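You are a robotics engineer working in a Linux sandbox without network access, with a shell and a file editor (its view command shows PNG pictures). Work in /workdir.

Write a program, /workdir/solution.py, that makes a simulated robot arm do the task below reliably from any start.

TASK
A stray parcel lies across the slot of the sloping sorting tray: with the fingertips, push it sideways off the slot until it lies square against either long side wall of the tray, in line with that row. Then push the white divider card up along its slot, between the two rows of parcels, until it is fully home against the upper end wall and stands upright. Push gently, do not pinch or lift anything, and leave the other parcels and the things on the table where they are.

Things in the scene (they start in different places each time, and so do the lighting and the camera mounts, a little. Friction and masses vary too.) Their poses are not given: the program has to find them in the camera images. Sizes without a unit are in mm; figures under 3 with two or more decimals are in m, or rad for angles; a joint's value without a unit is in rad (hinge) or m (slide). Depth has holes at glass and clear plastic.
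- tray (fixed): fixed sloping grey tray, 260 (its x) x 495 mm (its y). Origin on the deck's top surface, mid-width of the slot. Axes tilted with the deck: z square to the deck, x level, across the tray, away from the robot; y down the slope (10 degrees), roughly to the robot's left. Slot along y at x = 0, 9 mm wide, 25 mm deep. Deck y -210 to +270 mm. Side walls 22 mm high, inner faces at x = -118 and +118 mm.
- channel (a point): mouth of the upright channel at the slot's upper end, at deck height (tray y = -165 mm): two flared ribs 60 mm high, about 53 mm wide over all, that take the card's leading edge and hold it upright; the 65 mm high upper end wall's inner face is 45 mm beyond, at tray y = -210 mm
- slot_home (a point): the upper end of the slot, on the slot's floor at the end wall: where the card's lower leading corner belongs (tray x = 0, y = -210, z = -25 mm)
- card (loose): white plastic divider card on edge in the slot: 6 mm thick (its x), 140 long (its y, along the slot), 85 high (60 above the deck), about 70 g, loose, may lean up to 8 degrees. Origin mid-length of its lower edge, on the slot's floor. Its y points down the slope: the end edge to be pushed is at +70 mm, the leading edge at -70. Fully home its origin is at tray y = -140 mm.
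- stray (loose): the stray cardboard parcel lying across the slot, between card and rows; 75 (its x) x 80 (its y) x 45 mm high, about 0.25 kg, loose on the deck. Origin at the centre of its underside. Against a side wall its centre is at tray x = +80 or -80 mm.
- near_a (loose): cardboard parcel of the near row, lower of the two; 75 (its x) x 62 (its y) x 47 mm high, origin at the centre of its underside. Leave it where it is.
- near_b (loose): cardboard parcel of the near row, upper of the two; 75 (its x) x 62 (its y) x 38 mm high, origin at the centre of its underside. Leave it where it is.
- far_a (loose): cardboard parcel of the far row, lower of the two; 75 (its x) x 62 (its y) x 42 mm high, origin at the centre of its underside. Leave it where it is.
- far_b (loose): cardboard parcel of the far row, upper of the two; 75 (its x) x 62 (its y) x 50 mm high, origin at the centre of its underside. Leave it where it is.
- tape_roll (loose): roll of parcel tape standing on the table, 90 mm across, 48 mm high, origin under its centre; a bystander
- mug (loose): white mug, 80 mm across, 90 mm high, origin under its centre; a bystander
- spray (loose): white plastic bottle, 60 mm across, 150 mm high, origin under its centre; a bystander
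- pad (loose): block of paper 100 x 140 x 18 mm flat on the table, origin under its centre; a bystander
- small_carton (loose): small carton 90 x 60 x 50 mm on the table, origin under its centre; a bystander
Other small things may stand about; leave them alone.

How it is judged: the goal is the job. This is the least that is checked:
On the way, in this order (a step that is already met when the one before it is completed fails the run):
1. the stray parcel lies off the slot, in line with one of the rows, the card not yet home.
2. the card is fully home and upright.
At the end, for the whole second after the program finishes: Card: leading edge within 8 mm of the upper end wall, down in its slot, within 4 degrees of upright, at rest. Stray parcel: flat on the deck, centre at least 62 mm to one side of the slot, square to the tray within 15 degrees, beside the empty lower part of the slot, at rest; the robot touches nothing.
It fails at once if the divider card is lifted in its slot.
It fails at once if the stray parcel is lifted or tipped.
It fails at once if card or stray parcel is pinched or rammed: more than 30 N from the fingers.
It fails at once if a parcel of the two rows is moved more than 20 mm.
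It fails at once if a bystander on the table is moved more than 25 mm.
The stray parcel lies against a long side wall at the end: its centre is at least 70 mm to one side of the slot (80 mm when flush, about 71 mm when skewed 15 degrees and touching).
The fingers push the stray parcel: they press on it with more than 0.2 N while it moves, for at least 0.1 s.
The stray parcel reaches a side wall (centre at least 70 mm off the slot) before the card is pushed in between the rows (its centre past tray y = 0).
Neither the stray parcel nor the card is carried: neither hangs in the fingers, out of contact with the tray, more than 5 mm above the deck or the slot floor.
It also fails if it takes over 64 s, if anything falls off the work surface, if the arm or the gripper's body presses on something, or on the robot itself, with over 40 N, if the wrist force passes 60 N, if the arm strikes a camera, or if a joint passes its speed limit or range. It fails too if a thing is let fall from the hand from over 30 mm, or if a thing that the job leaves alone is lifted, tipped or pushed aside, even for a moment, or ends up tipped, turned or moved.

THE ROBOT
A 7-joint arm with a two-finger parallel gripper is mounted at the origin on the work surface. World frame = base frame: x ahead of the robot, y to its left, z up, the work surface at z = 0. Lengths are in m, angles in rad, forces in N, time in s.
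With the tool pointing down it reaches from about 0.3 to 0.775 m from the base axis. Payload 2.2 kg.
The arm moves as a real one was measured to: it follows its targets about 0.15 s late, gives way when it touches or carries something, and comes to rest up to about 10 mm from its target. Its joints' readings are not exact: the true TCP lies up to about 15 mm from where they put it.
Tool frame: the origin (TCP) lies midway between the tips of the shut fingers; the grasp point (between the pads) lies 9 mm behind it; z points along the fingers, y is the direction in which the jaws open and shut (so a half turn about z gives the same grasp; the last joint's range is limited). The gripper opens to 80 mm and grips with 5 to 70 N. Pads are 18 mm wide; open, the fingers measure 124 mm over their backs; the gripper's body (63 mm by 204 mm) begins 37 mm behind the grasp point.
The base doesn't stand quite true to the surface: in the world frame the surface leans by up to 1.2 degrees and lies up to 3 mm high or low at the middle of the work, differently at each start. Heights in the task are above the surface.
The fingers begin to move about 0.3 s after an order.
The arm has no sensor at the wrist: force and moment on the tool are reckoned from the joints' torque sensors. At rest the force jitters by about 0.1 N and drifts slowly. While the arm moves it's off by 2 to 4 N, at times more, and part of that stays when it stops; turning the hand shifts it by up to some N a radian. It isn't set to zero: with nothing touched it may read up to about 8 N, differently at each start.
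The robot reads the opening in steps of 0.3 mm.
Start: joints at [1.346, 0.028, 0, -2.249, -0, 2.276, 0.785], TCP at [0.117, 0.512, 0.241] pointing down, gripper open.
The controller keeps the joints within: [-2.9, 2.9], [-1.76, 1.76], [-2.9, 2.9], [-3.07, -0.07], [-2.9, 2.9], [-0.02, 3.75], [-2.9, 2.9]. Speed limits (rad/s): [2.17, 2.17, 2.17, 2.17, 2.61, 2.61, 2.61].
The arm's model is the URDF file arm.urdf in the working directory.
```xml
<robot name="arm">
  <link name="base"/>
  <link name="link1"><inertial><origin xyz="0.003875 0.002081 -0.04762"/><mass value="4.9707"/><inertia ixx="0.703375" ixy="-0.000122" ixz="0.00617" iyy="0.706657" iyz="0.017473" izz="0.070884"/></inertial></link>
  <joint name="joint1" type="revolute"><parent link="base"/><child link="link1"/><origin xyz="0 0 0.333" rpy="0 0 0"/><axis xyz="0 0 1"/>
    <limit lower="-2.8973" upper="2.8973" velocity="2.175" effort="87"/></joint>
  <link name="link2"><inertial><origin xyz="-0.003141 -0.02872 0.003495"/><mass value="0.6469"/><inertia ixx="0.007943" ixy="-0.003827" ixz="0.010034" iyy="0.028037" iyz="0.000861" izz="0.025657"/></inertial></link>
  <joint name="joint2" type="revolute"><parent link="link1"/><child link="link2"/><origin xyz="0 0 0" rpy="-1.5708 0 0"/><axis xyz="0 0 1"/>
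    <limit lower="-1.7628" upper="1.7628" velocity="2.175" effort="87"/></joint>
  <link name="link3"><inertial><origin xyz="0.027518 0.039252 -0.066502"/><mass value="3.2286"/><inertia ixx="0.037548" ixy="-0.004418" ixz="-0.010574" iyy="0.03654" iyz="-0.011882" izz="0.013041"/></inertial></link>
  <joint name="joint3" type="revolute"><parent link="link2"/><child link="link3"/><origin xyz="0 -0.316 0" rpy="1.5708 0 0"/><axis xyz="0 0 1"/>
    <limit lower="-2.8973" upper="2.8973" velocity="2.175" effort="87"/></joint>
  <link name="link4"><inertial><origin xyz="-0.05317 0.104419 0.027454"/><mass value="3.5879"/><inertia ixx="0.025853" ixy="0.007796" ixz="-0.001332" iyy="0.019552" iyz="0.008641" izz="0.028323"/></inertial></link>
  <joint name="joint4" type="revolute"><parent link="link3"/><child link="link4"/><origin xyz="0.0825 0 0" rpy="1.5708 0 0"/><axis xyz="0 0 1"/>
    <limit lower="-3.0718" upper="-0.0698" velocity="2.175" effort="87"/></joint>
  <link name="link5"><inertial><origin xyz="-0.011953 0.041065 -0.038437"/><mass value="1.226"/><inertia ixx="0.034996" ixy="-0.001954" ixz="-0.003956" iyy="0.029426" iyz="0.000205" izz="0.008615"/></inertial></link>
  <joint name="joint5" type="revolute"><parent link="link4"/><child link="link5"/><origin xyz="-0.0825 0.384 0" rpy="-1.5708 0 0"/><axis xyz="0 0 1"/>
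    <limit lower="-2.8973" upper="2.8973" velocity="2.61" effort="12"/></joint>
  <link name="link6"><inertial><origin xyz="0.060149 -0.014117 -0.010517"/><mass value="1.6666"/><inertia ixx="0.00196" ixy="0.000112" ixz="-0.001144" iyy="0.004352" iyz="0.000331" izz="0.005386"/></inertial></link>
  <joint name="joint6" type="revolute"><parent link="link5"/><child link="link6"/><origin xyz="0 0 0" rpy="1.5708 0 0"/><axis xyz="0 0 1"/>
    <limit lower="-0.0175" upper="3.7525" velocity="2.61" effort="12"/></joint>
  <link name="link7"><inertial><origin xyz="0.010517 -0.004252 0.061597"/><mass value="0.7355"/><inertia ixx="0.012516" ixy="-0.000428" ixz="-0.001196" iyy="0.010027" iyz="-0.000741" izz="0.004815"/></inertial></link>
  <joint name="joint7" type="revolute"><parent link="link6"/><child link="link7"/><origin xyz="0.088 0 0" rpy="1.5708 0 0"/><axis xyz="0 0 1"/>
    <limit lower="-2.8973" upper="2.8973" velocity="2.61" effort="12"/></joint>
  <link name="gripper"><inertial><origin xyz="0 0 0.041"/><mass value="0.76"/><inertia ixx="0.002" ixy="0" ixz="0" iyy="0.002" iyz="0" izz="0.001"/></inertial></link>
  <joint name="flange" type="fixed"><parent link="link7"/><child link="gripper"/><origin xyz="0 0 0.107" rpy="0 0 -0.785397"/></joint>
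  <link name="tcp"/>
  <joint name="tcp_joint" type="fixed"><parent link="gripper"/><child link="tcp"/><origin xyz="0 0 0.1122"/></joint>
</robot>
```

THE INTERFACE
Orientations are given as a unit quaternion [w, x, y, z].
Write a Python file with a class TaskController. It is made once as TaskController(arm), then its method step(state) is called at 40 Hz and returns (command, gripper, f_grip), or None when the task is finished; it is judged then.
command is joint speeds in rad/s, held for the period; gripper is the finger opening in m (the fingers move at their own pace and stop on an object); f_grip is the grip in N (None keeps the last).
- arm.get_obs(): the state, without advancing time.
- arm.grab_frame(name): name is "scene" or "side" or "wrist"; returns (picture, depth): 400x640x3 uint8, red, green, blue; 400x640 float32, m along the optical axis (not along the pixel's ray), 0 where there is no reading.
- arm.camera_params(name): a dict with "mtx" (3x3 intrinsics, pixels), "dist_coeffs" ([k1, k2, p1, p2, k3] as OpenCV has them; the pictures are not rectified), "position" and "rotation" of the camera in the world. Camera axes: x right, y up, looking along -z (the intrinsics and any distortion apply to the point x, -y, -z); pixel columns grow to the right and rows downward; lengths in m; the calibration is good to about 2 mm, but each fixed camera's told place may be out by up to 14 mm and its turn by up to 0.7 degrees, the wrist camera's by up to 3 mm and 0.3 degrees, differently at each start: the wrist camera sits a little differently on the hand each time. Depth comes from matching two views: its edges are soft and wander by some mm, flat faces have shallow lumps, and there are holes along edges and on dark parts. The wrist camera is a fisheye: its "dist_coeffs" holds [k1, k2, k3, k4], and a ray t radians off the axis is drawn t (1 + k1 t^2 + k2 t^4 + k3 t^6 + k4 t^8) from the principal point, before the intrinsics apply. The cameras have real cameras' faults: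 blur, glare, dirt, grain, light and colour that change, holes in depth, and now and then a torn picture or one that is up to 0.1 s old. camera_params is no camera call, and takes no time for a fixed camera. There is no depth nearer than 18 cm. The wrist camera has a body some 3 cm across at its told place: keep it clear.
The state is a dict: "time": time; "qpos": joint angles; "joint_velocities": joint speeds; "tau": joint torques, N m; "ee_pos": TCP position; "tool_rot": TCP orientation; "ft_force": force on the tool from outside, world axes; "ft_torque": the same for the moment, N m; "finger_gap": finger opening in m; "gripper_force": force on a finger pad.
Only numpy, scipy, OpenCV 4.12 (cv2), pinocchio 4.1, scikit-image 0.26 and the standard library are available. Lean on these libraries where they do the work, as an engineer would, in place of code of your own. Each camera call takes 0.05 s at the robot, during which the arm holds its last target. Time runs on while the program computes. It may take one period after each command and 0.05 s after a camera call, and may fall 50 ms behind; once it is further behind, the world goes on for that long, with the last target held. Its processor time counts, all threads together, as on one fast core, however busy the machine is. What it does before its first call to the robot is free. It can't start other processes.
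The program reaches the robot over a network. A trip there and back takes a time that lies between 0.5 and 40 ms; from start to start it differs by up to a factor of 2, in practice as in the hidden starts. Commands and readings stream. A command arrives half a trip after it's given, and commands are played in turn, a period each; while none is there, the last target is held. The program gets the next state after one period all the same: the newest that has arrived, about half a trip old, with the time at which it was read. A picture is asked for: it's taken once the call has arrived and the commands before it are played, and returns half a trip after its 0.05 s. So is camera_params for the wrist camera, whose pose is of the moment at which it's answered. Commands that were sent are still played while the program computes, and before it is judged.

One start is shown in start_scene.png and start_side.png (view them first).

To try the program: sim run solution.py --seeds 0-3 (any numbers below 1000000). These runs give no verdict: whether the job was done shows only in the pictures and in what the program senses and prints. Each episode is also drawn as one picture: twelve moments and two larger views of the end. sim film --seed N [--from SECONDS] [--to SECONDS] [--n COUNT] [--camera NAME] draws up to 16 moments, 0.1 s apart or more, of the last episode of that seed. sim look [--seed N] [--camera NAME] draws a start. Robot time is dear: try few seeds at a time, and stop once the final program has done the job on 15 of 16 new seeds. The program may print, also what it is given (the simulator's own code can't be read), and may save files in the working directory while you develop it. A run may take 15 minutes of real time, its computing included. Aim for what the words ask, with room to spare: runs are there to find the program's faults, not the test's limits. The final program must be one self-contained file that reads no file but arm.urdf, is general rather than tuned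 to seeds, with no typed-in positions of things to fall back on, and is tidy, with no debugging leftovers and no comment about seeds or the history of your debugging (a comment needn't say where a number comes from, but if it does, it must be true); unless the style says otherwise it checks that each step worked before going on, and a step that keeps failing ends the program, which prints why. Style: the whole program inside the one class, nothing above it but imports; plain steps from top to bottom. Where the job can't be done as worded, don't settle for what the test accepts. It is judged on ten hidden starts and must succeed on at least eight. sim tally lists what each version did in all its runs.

View /workdir/start_scene.png

View /workdir/start_side.png

```bash
cd /workdir; ls -la; sim --help; sim run --help; sim look --help; sim film --help; nproc; python3 -V; python3 -c "import matplotlib"
```

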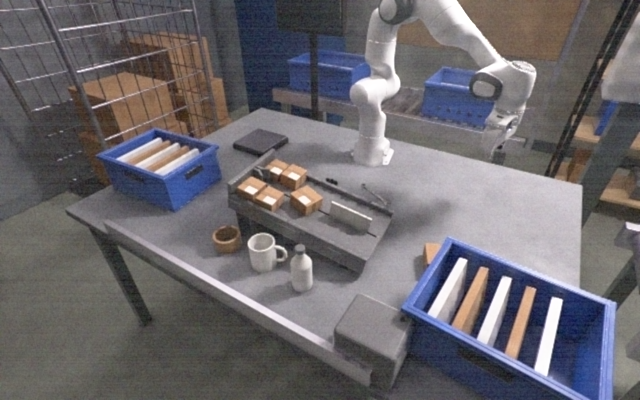

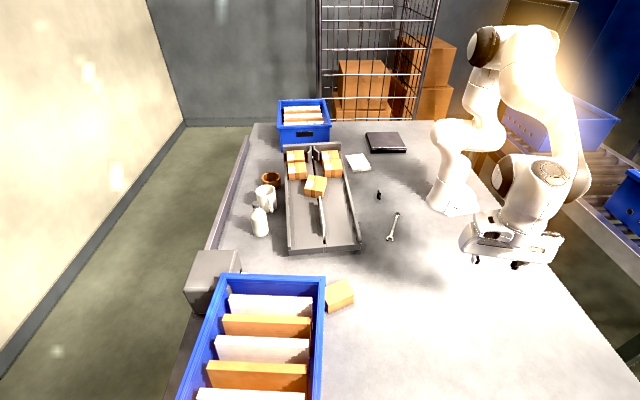

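```text
total 700
drwxr-xr-x  3 agent agent   4096 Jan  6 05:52 .
drwxr-xr-x 23 root  root    4096 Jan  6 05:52 ..
-rw-r--r--  1 agent agent   3571 Jan  1  1970 arm.urdf
drwxr-xr-x  2 agent agent   4096 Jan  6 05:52 pics
-rw-r--r--  1 agent agent 393245 Jan  1  1970 start_scene.png
-rw-r--r--  1 agent agent 302926 Jan  1  1970 start_side.png
usage: sim [-h] {run,look,film,tally} ...

positional arguments:
  {run,look,film,tally}

options:
  -h, --help            show this help message and exit
usage: sim run [-h] [--seeds SEEDS] [--film] program

positional arguments:
  program

options:
  -h, --help     show this help message and exit
  --seeds SEEDS
  --film
usage: sim look [-h] [--seed SEED] [--camera CAMERA]

options:
  -h, --help       show this help message and exit
  --seed SEED
  --camera CAMERA
usage: sim film [-h] [--seed SEED] [--from START] [--to STOP] [--n N]
                [--camera CAMERA]

options:
  -h, --help       show this help message and exit
  --seed SEED
  --from START
  --to STOP
  --n N
  --camera CAMERA
4
Python 3.13.15
Traceback (most recent call last):
  File "<string>", line 1, in <module>
    import matplotlib
ModuleNotFoundError: No module named 'matplotlib'
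```

```bash
cd /workdir; for s in 1 2 3 4; do sim look --seed $s --camera side; done; sim look --seed 1 --camera wrist; ls pics; sim tally
```

```text
picture: /workdir/pics/look_1.png
picture: /workdir/pics/look_2.png
picture: /workdir/pics/look_3.png
picture: /workdir/pics/look_4.png
picture: /workdir/pics/look_5.png
look_1.png
look_2.png
look_3.png
look_4.png
look_5.png
no runs yet
```

```bash
cd /workdir; python3 -c "
import cv2,numpy as np
a=[cv2.imread(f'pics/look_{i}.png') for i in range(1,6)]
print([x.shape for x in a])
cv2.imwrite('m.png',np.vstack([np.hstack(a[:2]),np.hstack(a[2:4]),np.hstack([a[4],a[4]*0])]))
"
```

View /workdir/m.png

```text
[(400, 640, 3), (400, 640, 3), (400, 640, 3), (400, 640, 3), (400, 640, 3)]
```

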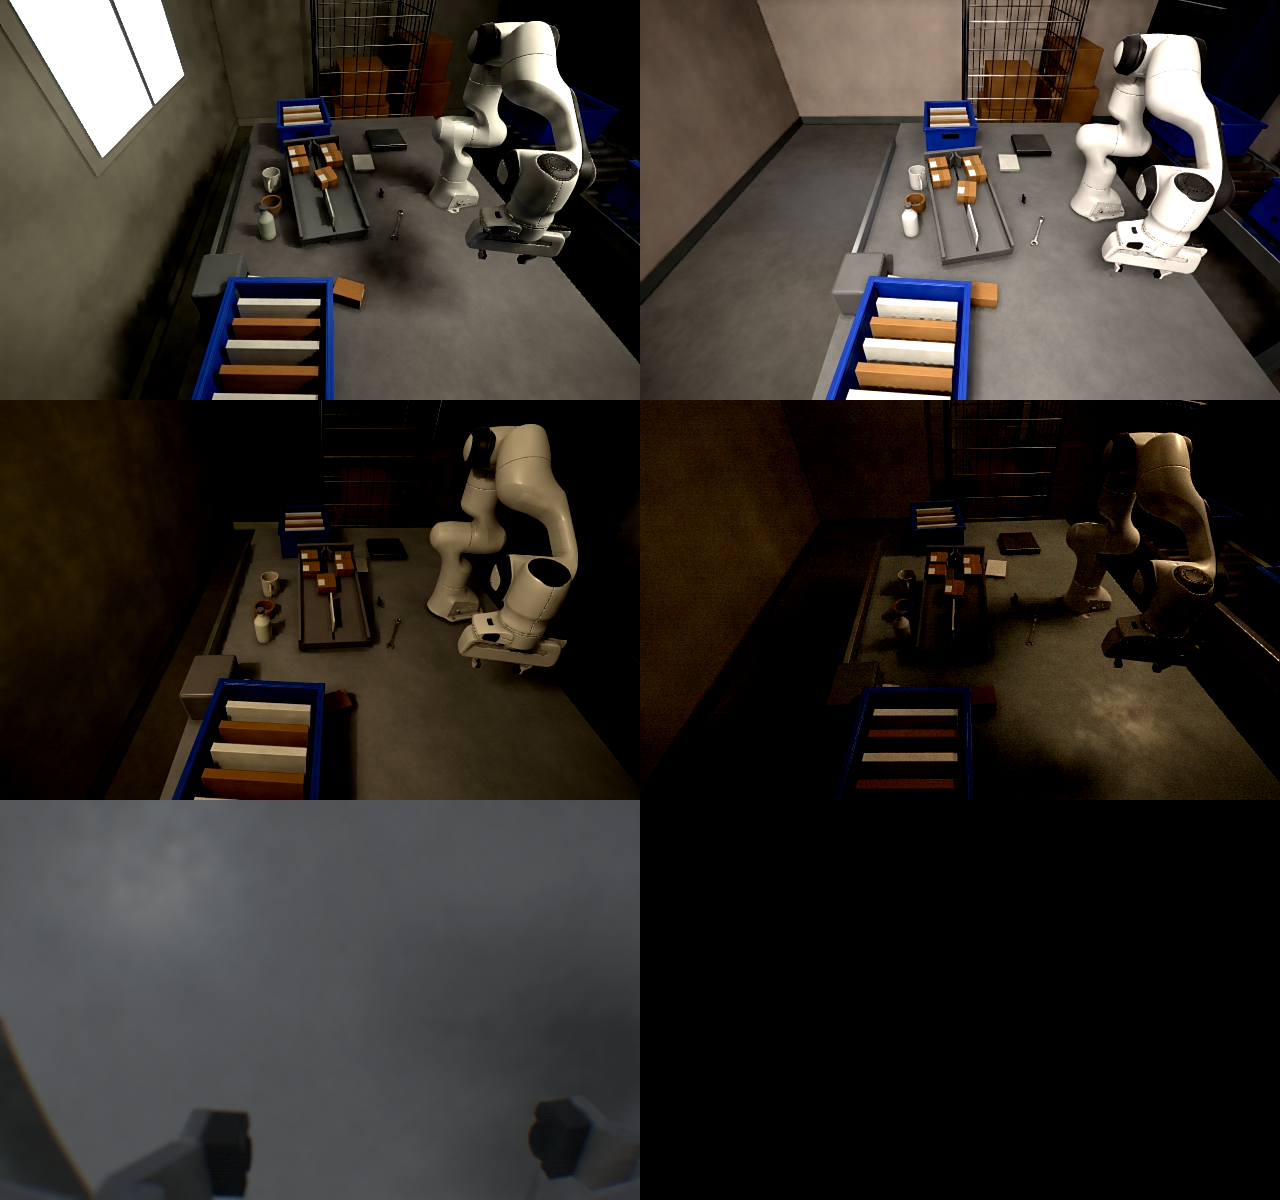

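```bash
cd /workdir; mkdir -p data; cat > probe.py <<'E'
import numpy as np, pinocchio as pin, pickle, time
from scipy.spatial.transform import Rotation as Rot
class TaskController:
    def __init__(s, arm):
        s.arm=arm; s.m=pin.buildModelFromUrdf('arm.urdf'); s.d=s.m.createData(); s.f=s.m.getFrameId('tcp')
        s.g=s.run(); s.rec=[]; s.log=[]; s.grip=0.08
    def step(s,st):
        s.st=st
        s.log.append(dict(st,qc=getattr(s,'q',None)))
        return next(s.g,None)
    def ik(s,p,R,q):
        q=q.copy()
        for i in range(50):
            pin.framesForwardKinematics(s.m,s.d,q); M=s.d.oMf[s.f]
            e=np.r_[p-M.translation,pin.log3(R@M.rotation.T)]
            if np.linalg.norm(e)<1e-6:break
            J=pin.computeFrameJacobian(s.m,s.d,q,s.f,pin.LOCAL_WORLD_ALIGNED)
            q+=J.T@np.linalg.solve(J@J.T+1e-4*np.eye(6),e)*.7
        return q
    def mv(s,p,yaw,T):
        R=Rot.from_euler('z',yaw).as_matrix()@np.diag([1,-1,-1.])
        q0=s.q.copy(); q1=s.ik(np.array(p),R,q0); n=int(T*40); print(q1.round(2))
        for i in range(1,n+1):
            u=i/n; q=q0+(q1-q0)*(10*u**3-15*u**4+6*u**5); v=(q-s.q)*40; s.q=q
            yield v,s.grip,20
        for i in range(24): yield np.zeros(7),s.grip,20
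        print(p,s.st['ee_pos'],s.st['ft_force'])
    def snap(s,n):
        im,d=s.arm.grab_frame(n); s.rec.append(dict(name=n,im=im,d=d,cp=s.arm.camera_params(n),st=s.arm.get_obs()))
    def run(s):
        s.q=np.array(s.st['qpos']); print(s.st)
        for n in ['scene','side','wrist']:
            s.snap(n); print(n,s.rec[-1]['cp'])
        s.grip=0
        yield from s.mv([.47,0.0,.36],0,3)
        s.snap('wrist'); s.snap('wrist'); s.snap('side'); s.snap('scene')
        yield from s.mv([.47,0.0,.26],0,1.5)
        s.snap('wrist')
        yield from s.mv([.5,0.0,.30],np.pi/2,2.5)
        s.snap('wrist')
        pickle.dump((s.rec,s.log),open('data/p%d.pkl'%(abs(s.rec[0]['cp']['position'][0])*1e6),'wb'))
E
sim run probe.py --seeds 3-4; ls data
```

```text
seed 3: ran (10.65 s)
  peaks (forces smoothed over 0.04 s; joint_speed as a share of its limit): {'wrist_N': 0.71, 'joint_speed': 0.44}
  printed:
    {'time': 0.0, 'qpos': array([ 1.34590215e+00,  2.65802026e-02,  3.01840259e-05, -2.25149782e+00,
            7.09809893e-06,  2.27614756e+00,  7.85402448e-01]), 'joint_velocities': array([ 1.82878944e-04,  4.92093943e-04, -2.29268617e-04, -1.24974776e-03,
           -3.89323215e-04, -1.33513593e-03,  6.98503271e-05]), 'tau': array([ 9.69289726e-01, -2.87766266e+01,  9.84239005e-01,  2.01874422e+01,
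            5.10672208e-01,  2.06088607e+00,  2.08338123e-02]), 'ee_pos': array([0.11682455, 0.51075185, 0.24052546]), 'tool_rot': array([ 5.99212185e-04,  7.81979044e-01,  6.23303973e-01, -7.56717403e-04]), 'ft_force': array([0.94225875, 0.67986709, 1.42332639]), 'ft_torque': array([ 0.09410116, -0.08695445, -0.0268601 ]), 'gripper_force': 0.0, 'finger_gap': 0.08036}
    scene {'mtx': array([[352.43333333,   0.        , 319.5       ],
           [  0.        , 352.43333333, 199.5       ],
           [  0.        ,   0.        ,   1.        ]]), 'dist_coeffs': array([-0.05,  0.06,  0.  ,  0.  ,  0.  ]), 'position': array([1.31854872, 0.57405583, 0.83788199]), 'rotation': array([0.42986132, 0.19662493, 0.38139331, 0.79441615])}
    side {'mtx': array([[289.15      ,   0.        , 321.62777778],
           [  0.        , 289.15      , 196.1       ],
           [  0.        ,   0.        ,   1.        ]]), 'dist_coeffs': array([0., 0., 0., 0., 0.]), 'position': array([0.5536513 , 0.96089364, 0.82407457]), 'rotation': array([1.78504033e-02, 5.90237874e-04, 4.41297349e-01, 8.97183183e-01])}
    wrist {'mtx': array([[419.3,   0. , 319.5],
           [  0. , 419. , 199.5],
           [  0. ,   0. ,   1. ]]), 'dist_coeffs': array([-0.012,  0.   ,  0.   ,  0.   ]), 'position': array([0.10740357, 0.58007887, 0.33235681]), 'rotation': array([ 0.98162219, -0.15454086,  0.01772639, -0.11054762])}
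    [ 0.59 -0.31 -0.54 -2.25 -0.17  1.98  0.92]
    [0.47, 0.0, 0.36] [0.47536539 0.00309156 0.35670413] [ 0.7313071  -1.5693737  -0.12567379]
    [ 0.6  -0.19 -0.59 -2.41 -0.13  2.25  0.89]
    [0.47, 0.0, 0.26] [ 0.46679451 -0.00188927  0.2619142 ] [ 2.27592602 -0.93419507  0.46969189]
    [ 0.77 -0.16 -0.75 -2.26 -0.13  2.13 -0.69]
    [0.5, 0.0, 0.3] [ 0.49934954 -0.000554    0.29962723] [ 0.13998536  1.21660357 -0.41299486]
seed 4: ran (10.64 s)
  peaks (forces smoothed over 0.04 s; joint_speed as a share of its limit): {'wrist_N': 0.71, 'joint_speed': 0.44}
  printed:
    {'time': 0.0, 'qpos': array([ 1.34590205e+00,  2.65937761e-02,  1.02478479e-04, -2.25148122e+00,
            2.19481328e-06,  2.27614188e+00,  7.85392767e-01]), 'joint_velocities': array([-5.18688469e-04, -5.59287318e-04, -7.46698048e-04,  5.66919841e-04,
            9.54406953e-04, -6.86590263e-04, -1.47580799e-05]), 'tau': array([ -1.63746115, -29.75829501,  -1.60745703,  22.27018014,
            -0.05885046,   2.8518631 ,  -0.14821157]), 'ee_pos': array([0.11678898, 0.51076433, 0.24052504]), 'tool_rot': array([ 6.00771563e-04,  7.81952538e-01,  6.23337223e-01, -7.57175392e-04]), 'ft_force': array([-3.12038754, -0.88289341, -0.58639177]), 'ft_torque': array([-0.09491008,  0.47982797, -0.18032798]), 'gripper_force': 0.0, 'finger_gap': 0.08036}
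    scene {'mtx': array([[352.43333333,   0.        , 319.5       ],
           [  0.        , 352.43333333, 199.5       ],
           [  0.        ,   0.        ,   1.        ]]), 'dist_coeffs': array([-0.05,  0.06,  0.  ,  0.  ,  0.  ]), 'position': array([1.34142629, 0.60440052, 0.81991908]), 'rotation': array([0.42750406, 0.21663378, 0.39796503, 0.78226205])}
    side {'mtx': array([[289.15      ,   0.        , 321.62777778],
           [  0.        , 289.15      , 196.1       ],
           [  0.        ,   0.        ,   1.        ]]), 'dist_coeffs': array([0., 0., 0., 0., 0.]), 'position': array([0.61561878, 0.92069271, 0.84566668]), 'rotation': array([0.03114631, 0.02648149, 0.4220537 , 0.90564856])}
    wrist {'mtx': array([[419.3,   0. , 319.5],
           [  0. , 419. , 199.5],
           [  0. ,   0. ,   1. ]]), 'dist_coeffs': array([-0.012,  0.   ,  0.   ,  0.   ]), 'position': array([0.10736476, 0.58009253, 0.3323563 ]), 'rotation': array([ 0.98162565, -0.15454385,  0.0177222 , -0.11051334])}
    [ 0.59 -0.31 -0.54 -2.25 -0.17  1.98  0.92]
    [0.47, 0.0, 0.36] [0.47533713 0.00306498 0.35671441] [-0.65072252  3.44989813  0.01340587]
    [ 0.6  -0.19 -0.59 -2.41 -0.13  2.25  0.89]
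    [0.47, 0.0, 0.26] [ 0.4668113  -0.00192615  0.26189272] [-1.8402535   3.24392433 -0.54714468]
    [ 0.77 -0.16 -0.75 -2.26 -0.13  2.13 -0.69]
    [0.5, 0.0, 0.3] [ 0.49936771 -0.00059746  0.29960221] [-1.89244099 -2.10199448 -0.76800004]
seed 3 drawn, picture: /workdir/pics/film_2_3.png
seed 4 drawn, picture: /workdir/pics/film_2_4.png
2 run
p1318548.pkl
p1341426.pkl
```

```bash
cd /workdir; cat > v.py <<'E'
import pickle,cv2,numpy as np,sys
from scipy.spatial.transform import Rotation as Rot
def cloud(r):
    cp=r['cp'];u,v=np.meshgrid(np.arange(640.),np.arange(400.));uv=np.stack([u,v],-1).reshape(-1,1,2)
    n=(cv2.fisheye.undistortPoints if r['name']=='wrist' else cv2.undistortPoints)(uv,cp['mtx'],cp['dist_coeffs']).reshape(400,640,2)
    d=r['d'];P=np.stack([n[...,0]*d,-n[...,1]*d,-d],-1)
    return P@Rot.from_quat(cp['rotation'],scalar_first=True).as_matrix().T+cp['position']
def hv(r,lo=-.01,hi=.17):
    P=cloud(r);h=cv2.applyColorMap(np.clip((P[...,2]-lo)/(hi-lo)*255,0,255).astype('u1'),cv2.COLORMAP_TURBO);h[r['d']==0]=0
    im=r['im'][...,::-1];im=(255*(im/255.)**.6).astype('u1')
    return np.hstack([im,h])
if __name__=='__main__':
    rec,log=pickle.load(open(sys.argv[1],'rb'))
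    cv2.imwrite(sys.argv[2],np.vstack([hv(rec[int(i)]) for i in sys.argv[3:]]))
E
python3 v.py data/p1318548.pkl m.png 0 1 3 7 8;python3 v.py data/p1341426.pkl m2.png 0 1 3 7 8
```

View /workdir/m.png

View /workdir/m2.png

View /workdir/pics/film_2_3.png

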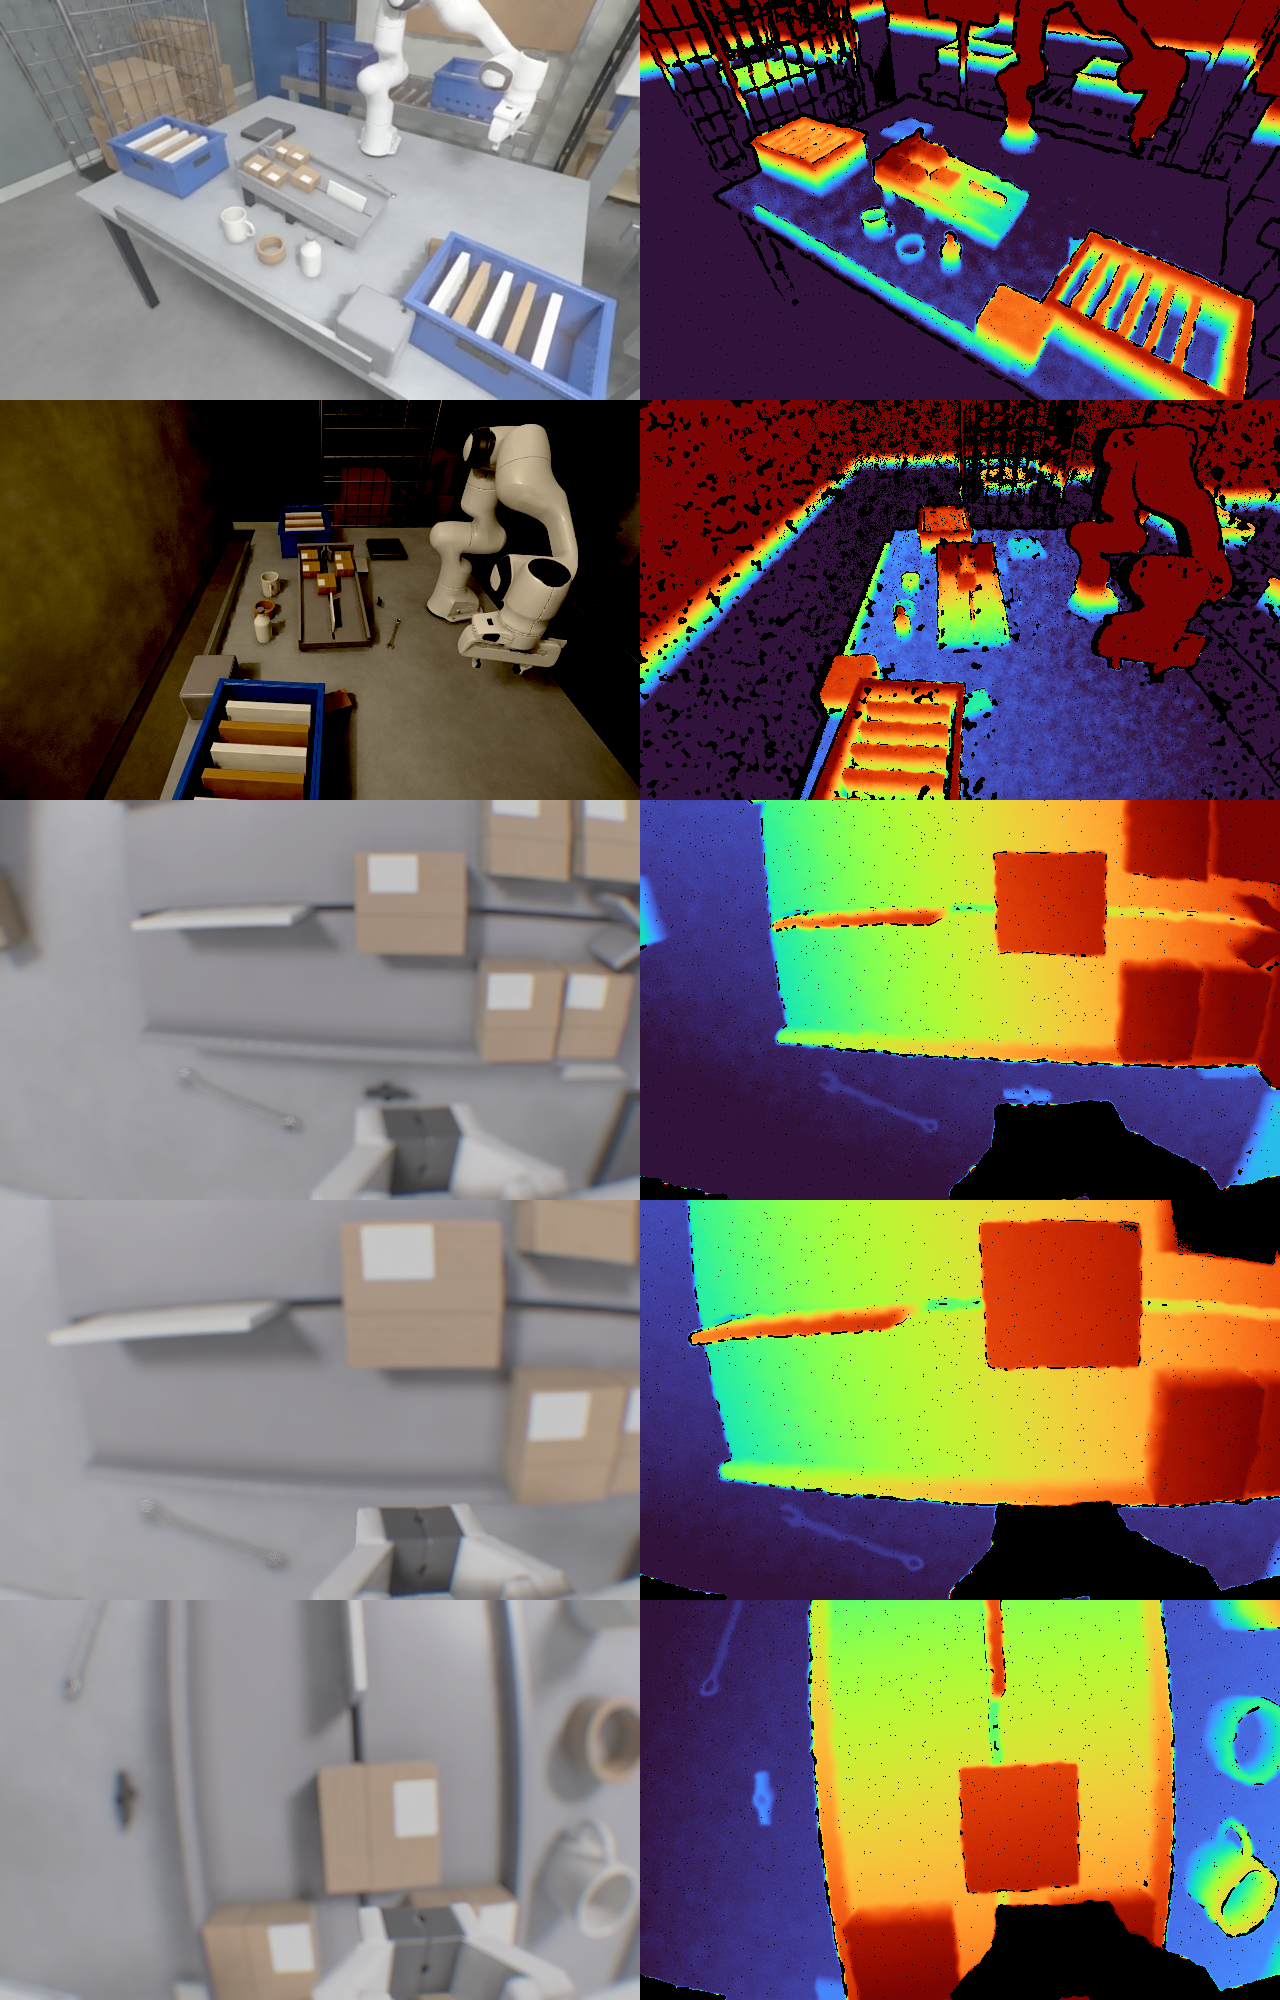

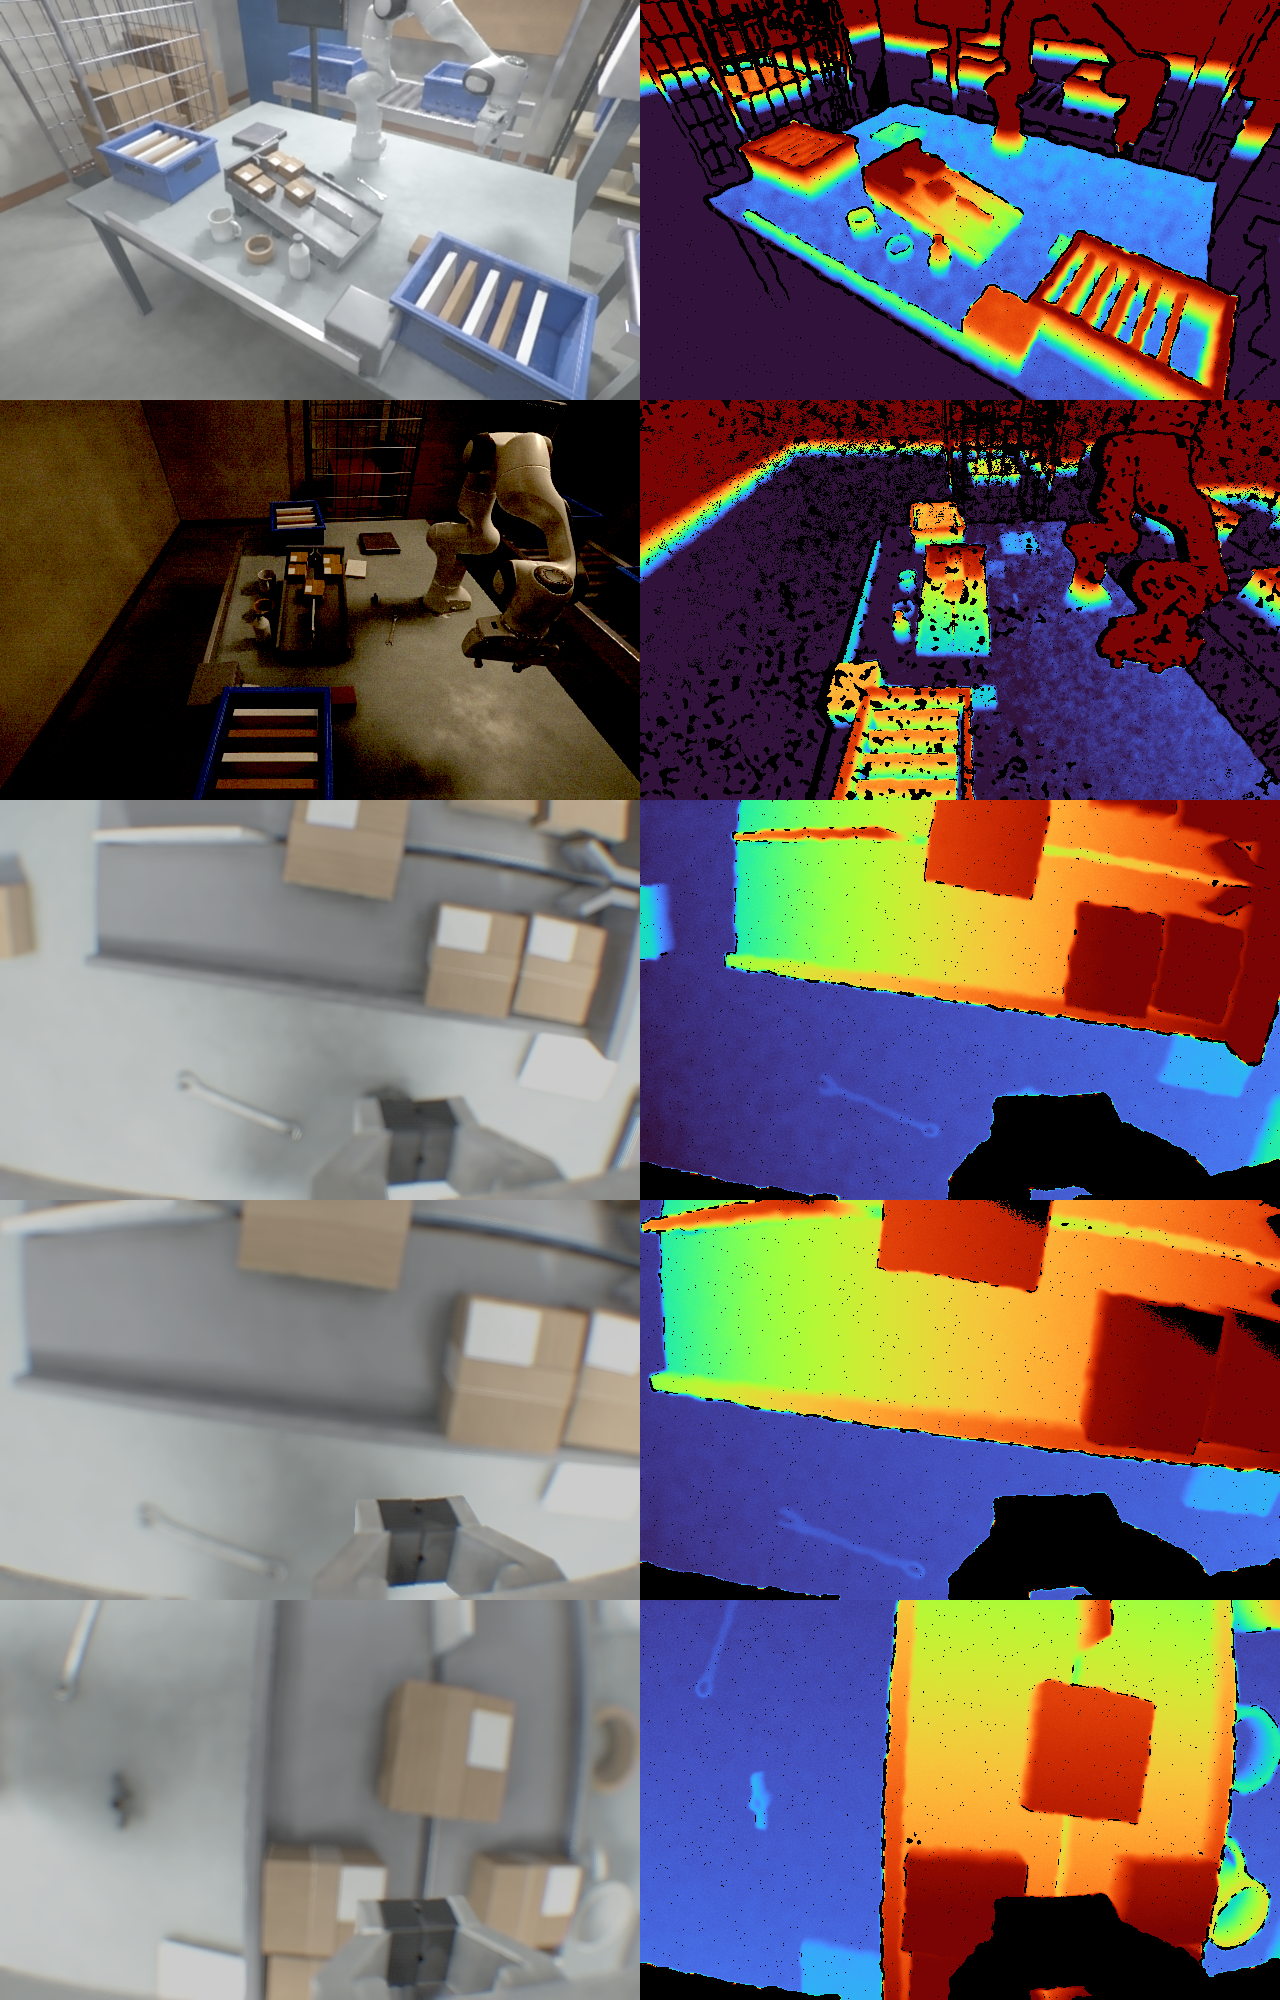

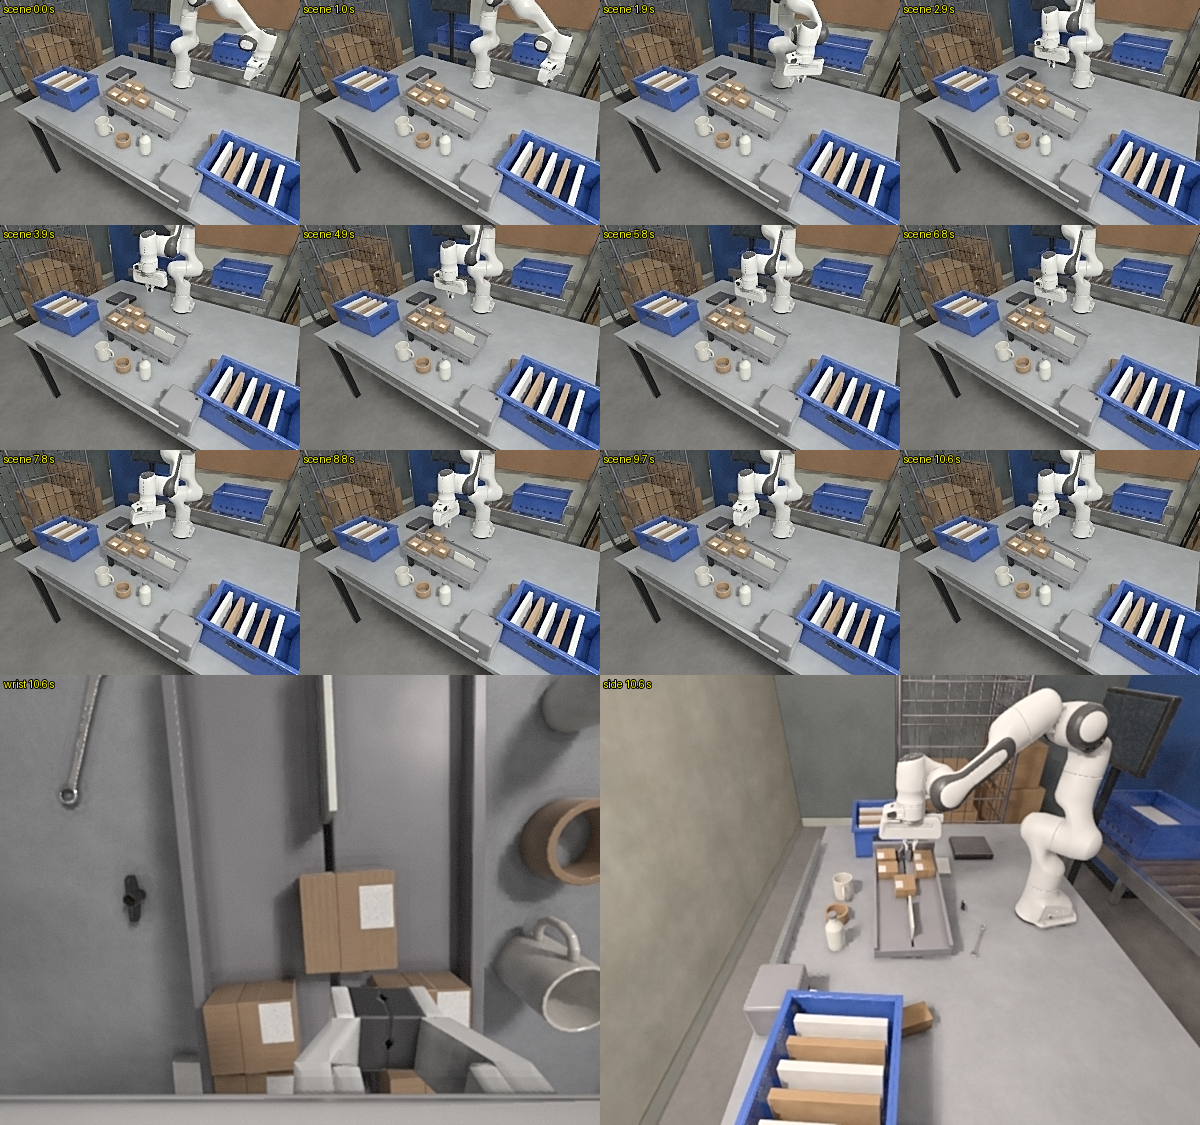

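```bash
cd /workdir; cat > a.py <<'E'
from v import *
import glob
from scipy.optimize import least_squares
np.set_printoptions(precision=4,suppress=True,linewidth=160)
rng=np.random.default_rng(0)
out=[]
for f in sorted(glob.glob('data/p*.pkl')):
    rec,log=pickle.load(open(f,'rb'))
    r=rec[3];Rt=Rot.from_quat(r['st']['tool_rot'],scalar_first=True).as_matrix();Rc=Rot.from_quat(r['cp']['rotation'],scalar_first=True).as_matrix()
    print('mount',Rt.T@(r['cp']['position']-r['st']['ee_pos']),'\n',Rt.T@Rc)
    P=cloud(r)[r['d']>0][::7];P=P[P[:,2]>.04]
    best=0
    for i in range(300):
        a=P[rng.choice(len(P),3)];n=np.cross(a[1]-a[0],a[2]-a[0]);n/=np.linalg.norm(n)*np.sign(n[2])
        m=abs((P-a[0])@n)<.002
        if m.sum()>best:best=m.sum();M=m
    c=P[M].mean(0);n=np.linalg.svd(P[M]-c,full_matrices=False)[2][2];n*=np.sign(n[2]);print(n,c,np.degrees(np.arccos(n[2])))
    x=np.cross([0,0,-1],n);x/=np.linalg.norm(x);R=np.c_[x,np.cross(n,x),n];print(x)
    row=[]
    for k in [0,1,3,7,8]:
        r=rec[k];Q=(cloud(r)[r['d']>0]-c)@R
        H=np.full((400,640),-1.);i=((Q[:,0]+.17)*1000).astype(int);j=((Q[:,1]+.36)*1000).astype(int);m=(i>=0)&(i<400)&(j>=0)&(j<640)&(Q[:,2]<.1)
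        np.maximum.at(H,(i[m],j[m]),Q[m,2])
        H=np.where(H>-1,H,cv2.dilate(H,np.ones((3,3) if k>2 else (7,7))))
        h=cv2.applyColorMap(np.clip((H+.025)/.095*255,0,255).astype('u1'),cv2.COLORMAP_TURBO);h[H==-1]=0
        h[::50]//=2;h[:,::50]//=2
        row.append(h)
        m=(abs(Q[:,2])<.012)&(abs(Q[:,0]-.02)<.06)&(abs(Q[:,1])<.1);print(k,np.median(Q[m,2]),Q[m,2].std())
    out.append(np.vstack(row))
cv2.imwrite('m.png',np.hstack(out))
for l in log[1::10]:
    print(round(l['time'],3),(l['qc']-l['qpos'])*1000,l['ft_force'].round(1))
E
python3 a.py
```

View /workdir/m.png

```text
mount [ 0.0653 -0.0246 -0.092 ] 
 [[ 0.0005  0.9522  0.3055]
 [ 1.     -0.0007  0.0004]
 [ 0.0006  0.3055 -0.9522]]
[-0.0402  0.1873  0.9815] [0.5008 0.0356 0.0896] 11.046103290800676
[0.9778 0.2096 0.    ]
0 -0.008019659034511838 0.006910379436016634
1 0.006811514995817212 0.0024881829285883974
3 1.9857593249209048e-06 0.0016356082517799792
7 0.0006919504350151286 0.0015364634213916642
8 -0.0005301317581815233 0.001574409085007039
mount [ 0.0653 -0.0246 -0.092 ] 
 [[ 0.0005  0.9522  0.3055]
 [ 1.     -0.0007  0.0005]
 [ 0.0006  0.3055 -0.9522]]
[0.0111 0.1981 0.9801] [0.5246 0.0532 0.0963] 11.446582015403452
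[ 0.9984 -0.0561  0.    ]
0 0.009700205957069502 0.0017265650458826317
1 -0.0040496024517700825 0.007691872834361464
3 1.5647193721194325e-06 0.0016763679226618274
7 0.0008149698493484232 0.0014942769521683137
8 -0.00040412128445732045 0.0018638682041071072
0.2 [-0.0011 -0.004   0.006   0.0029  0.0011 -0.0033 -0.0053] [-3.  -0.9 -0.6]
0.45 [-5.0665 -2.2457 -3.493   0.0265 -1.1374 -2.015   0.9162] [-3.2 -0.7 -0.5]
0.7 [-23.1614 -13.6053 -11.203    0.1328  -6.9125 -12.1938   5.5827] [-2.8  0.7 -0.9]
0.95 [-40.8535 -30.6561 -20.8589  -0.4796 -19.0891 -33.8502  15.5179] [-2.8  0.4 -1.7]
1.2 [-56.6662 -39.1772 -29.7273  -0.5167 -26.0706 -48.9256  30.6768] [-3.5  0.7 -1.6]
1.45 [-67.2447 -45.6409 -35.5349  -2.4972 -29.7348 -52.9101  49.8667] [-2.8  1.5 -0.5]
1.7 [-70.9759 -49.9858 -37.4034  -4.9199 -31.8456 -53.5581  65.6916] [-1.9  2.2 -1.8]
1.95 [-67.6372 -49.3418 -35.4037  -5.7903 -30.8123 -51.0279  68.7782] [-2.4  2.5 -0.3]
2.2 [-57.1546 -44.3336 -29.5168  -5.4857 -28.4962 -45.6981  65.5578] [-2.   2.7 -1. ]
2.45 [-41.4167 -36.6473 -20.9012  -5.1643 -25.5523 -37.9289  57.3742] [-1.5  1.5  0.2]
2.7 [-23.4537 -28.1176 -11.1978  -4.9585 -22.6284 -29.3216  45.9315] [-1.8  3.4 -0.3]
2.95 [ -7.6406 -21.0033  -2.8466  -4.8671 -20.3405 -21.9991  33.6453] [-1.8  2.  -0.7]
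3.2 [  0.4286 -18.0473   0.7336  -4.856  -19.3045 -18.3597  23.5997] [-1.8  3.  -0.6]
3.45 [  0.5672 -18.0449   0.7321  -4.8569 -19.2263 -18.0371  19.7337] [-0.7  3.  -0. ]
3.7 [  0.5666 -18.045    0.7332  -4.8543 -19.2308 -18.0201  19.3146] [-0.6  3.3 -0.1]
4.183 [  0.7032 -16.4306   0.0588  -6.9907 -18.7298 -14.4135  18.7756] [-0.8  3.4  0.1]
4.433 [  2.0508  -0.8466  -6.2721 -23.2704 -13.9914  20.6922  14.0363] [-0.6  3.7  0.3]
4.683 [  4.8407  25.55   -13.6742 -35.0322  -4.2112  77.2958   4.2147] [-1.1  2.7 -0.9]
4.933 [  8.0411  25.2185 -17.7904 -35.1426   7.0186  82.0805  -7.0364] [-2.9  3.5  0.6]
5.183 [ 10.3346  13.5112 -18.0161 -25.848   15.0392  63.9882 -15.082 ] [-1.1  2.9  0.4]
5.433 [ 11.068    4.0284 -14.8971 -10.692   17.6436  37.5625 -17.682 ] [-1.9  4.1 -0. ]
5.683 [ 11.0819   2.4361 -13.7174  -6.0763  17.6842  28.1954 -17.7283] [-1.8  3.3 -0.5]
5.933 [ 11.0851   2.44   -13.7233  -6.0844  17.6799  27.8034 -17.7285] [-1.9  3.3 -0.4]
6.25 [ 11.131    2.4445 -13.76    -6.0412  17.6857  27.7591 -18.1276] [-1.8  3.2 -0.5]
6.5 [ 14.1792   2.8394 -16.5742  -3.3652  17.7065  25.5935 -45.0371] [-1.8  3.  -0.3]
6.75 [  25.3264    4.3603  -26.3637    6.5739   17.7937   16.551  -106.1999] [-0.5  2.3  0.4]
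7.0 [  35.9902    7.163   -35.4383   18.3104   17.9566    1.964  -175.0412] [-2.7  2.  -0.1]
7.25 [  42.5768   10.9716  -40.9311   27.9142   18.1736  -17.1722 -230.0963] [-2.   2.6 -1. ]
7.5 [  45.7088   15.248   -42.9914   37.0279   18.417   -38.6254 -255.7229] [-3.7  1.8 -1.2]
7.75 [  44.4016   19.3235  -41.4817   40.5301   18.6482  -46.3281 -245.5487] [-2.   2.  -1.3]
8.0 [  38.9908   21.107   -36.6625   37.8863   18.8348  -43.9817 -202.0069] [-1.8  1.5 -1.5]
8.25 [  31.129    19.8471  -29.7333   32.2827   18.9538  -39.7149 -136.6206] [-2.1  0.2  0.2]
8.5 [ 23.3096  18.4193 -22.7678  26.5242  19.0036 -34.9711 -69.9647] [-2.1 -0.2 -1.3]
8.75 [ 18.8705  17.5277 -18.8191  23.5972  19.0001 -32.3333 -31.4273] [-2.  -1.9 -1.5]
9.0 [ 18.2783  17.3191 -18.3572  23.4452  19.0097 -32.11   -25.0474] [-1.8 -2.2 -1. ]
9.25 [ 18.2846  17.3167 -18.3346  23.4403  19.0042 -32.0899 -24.3601] [-1.8 -2.  -0.7]
```

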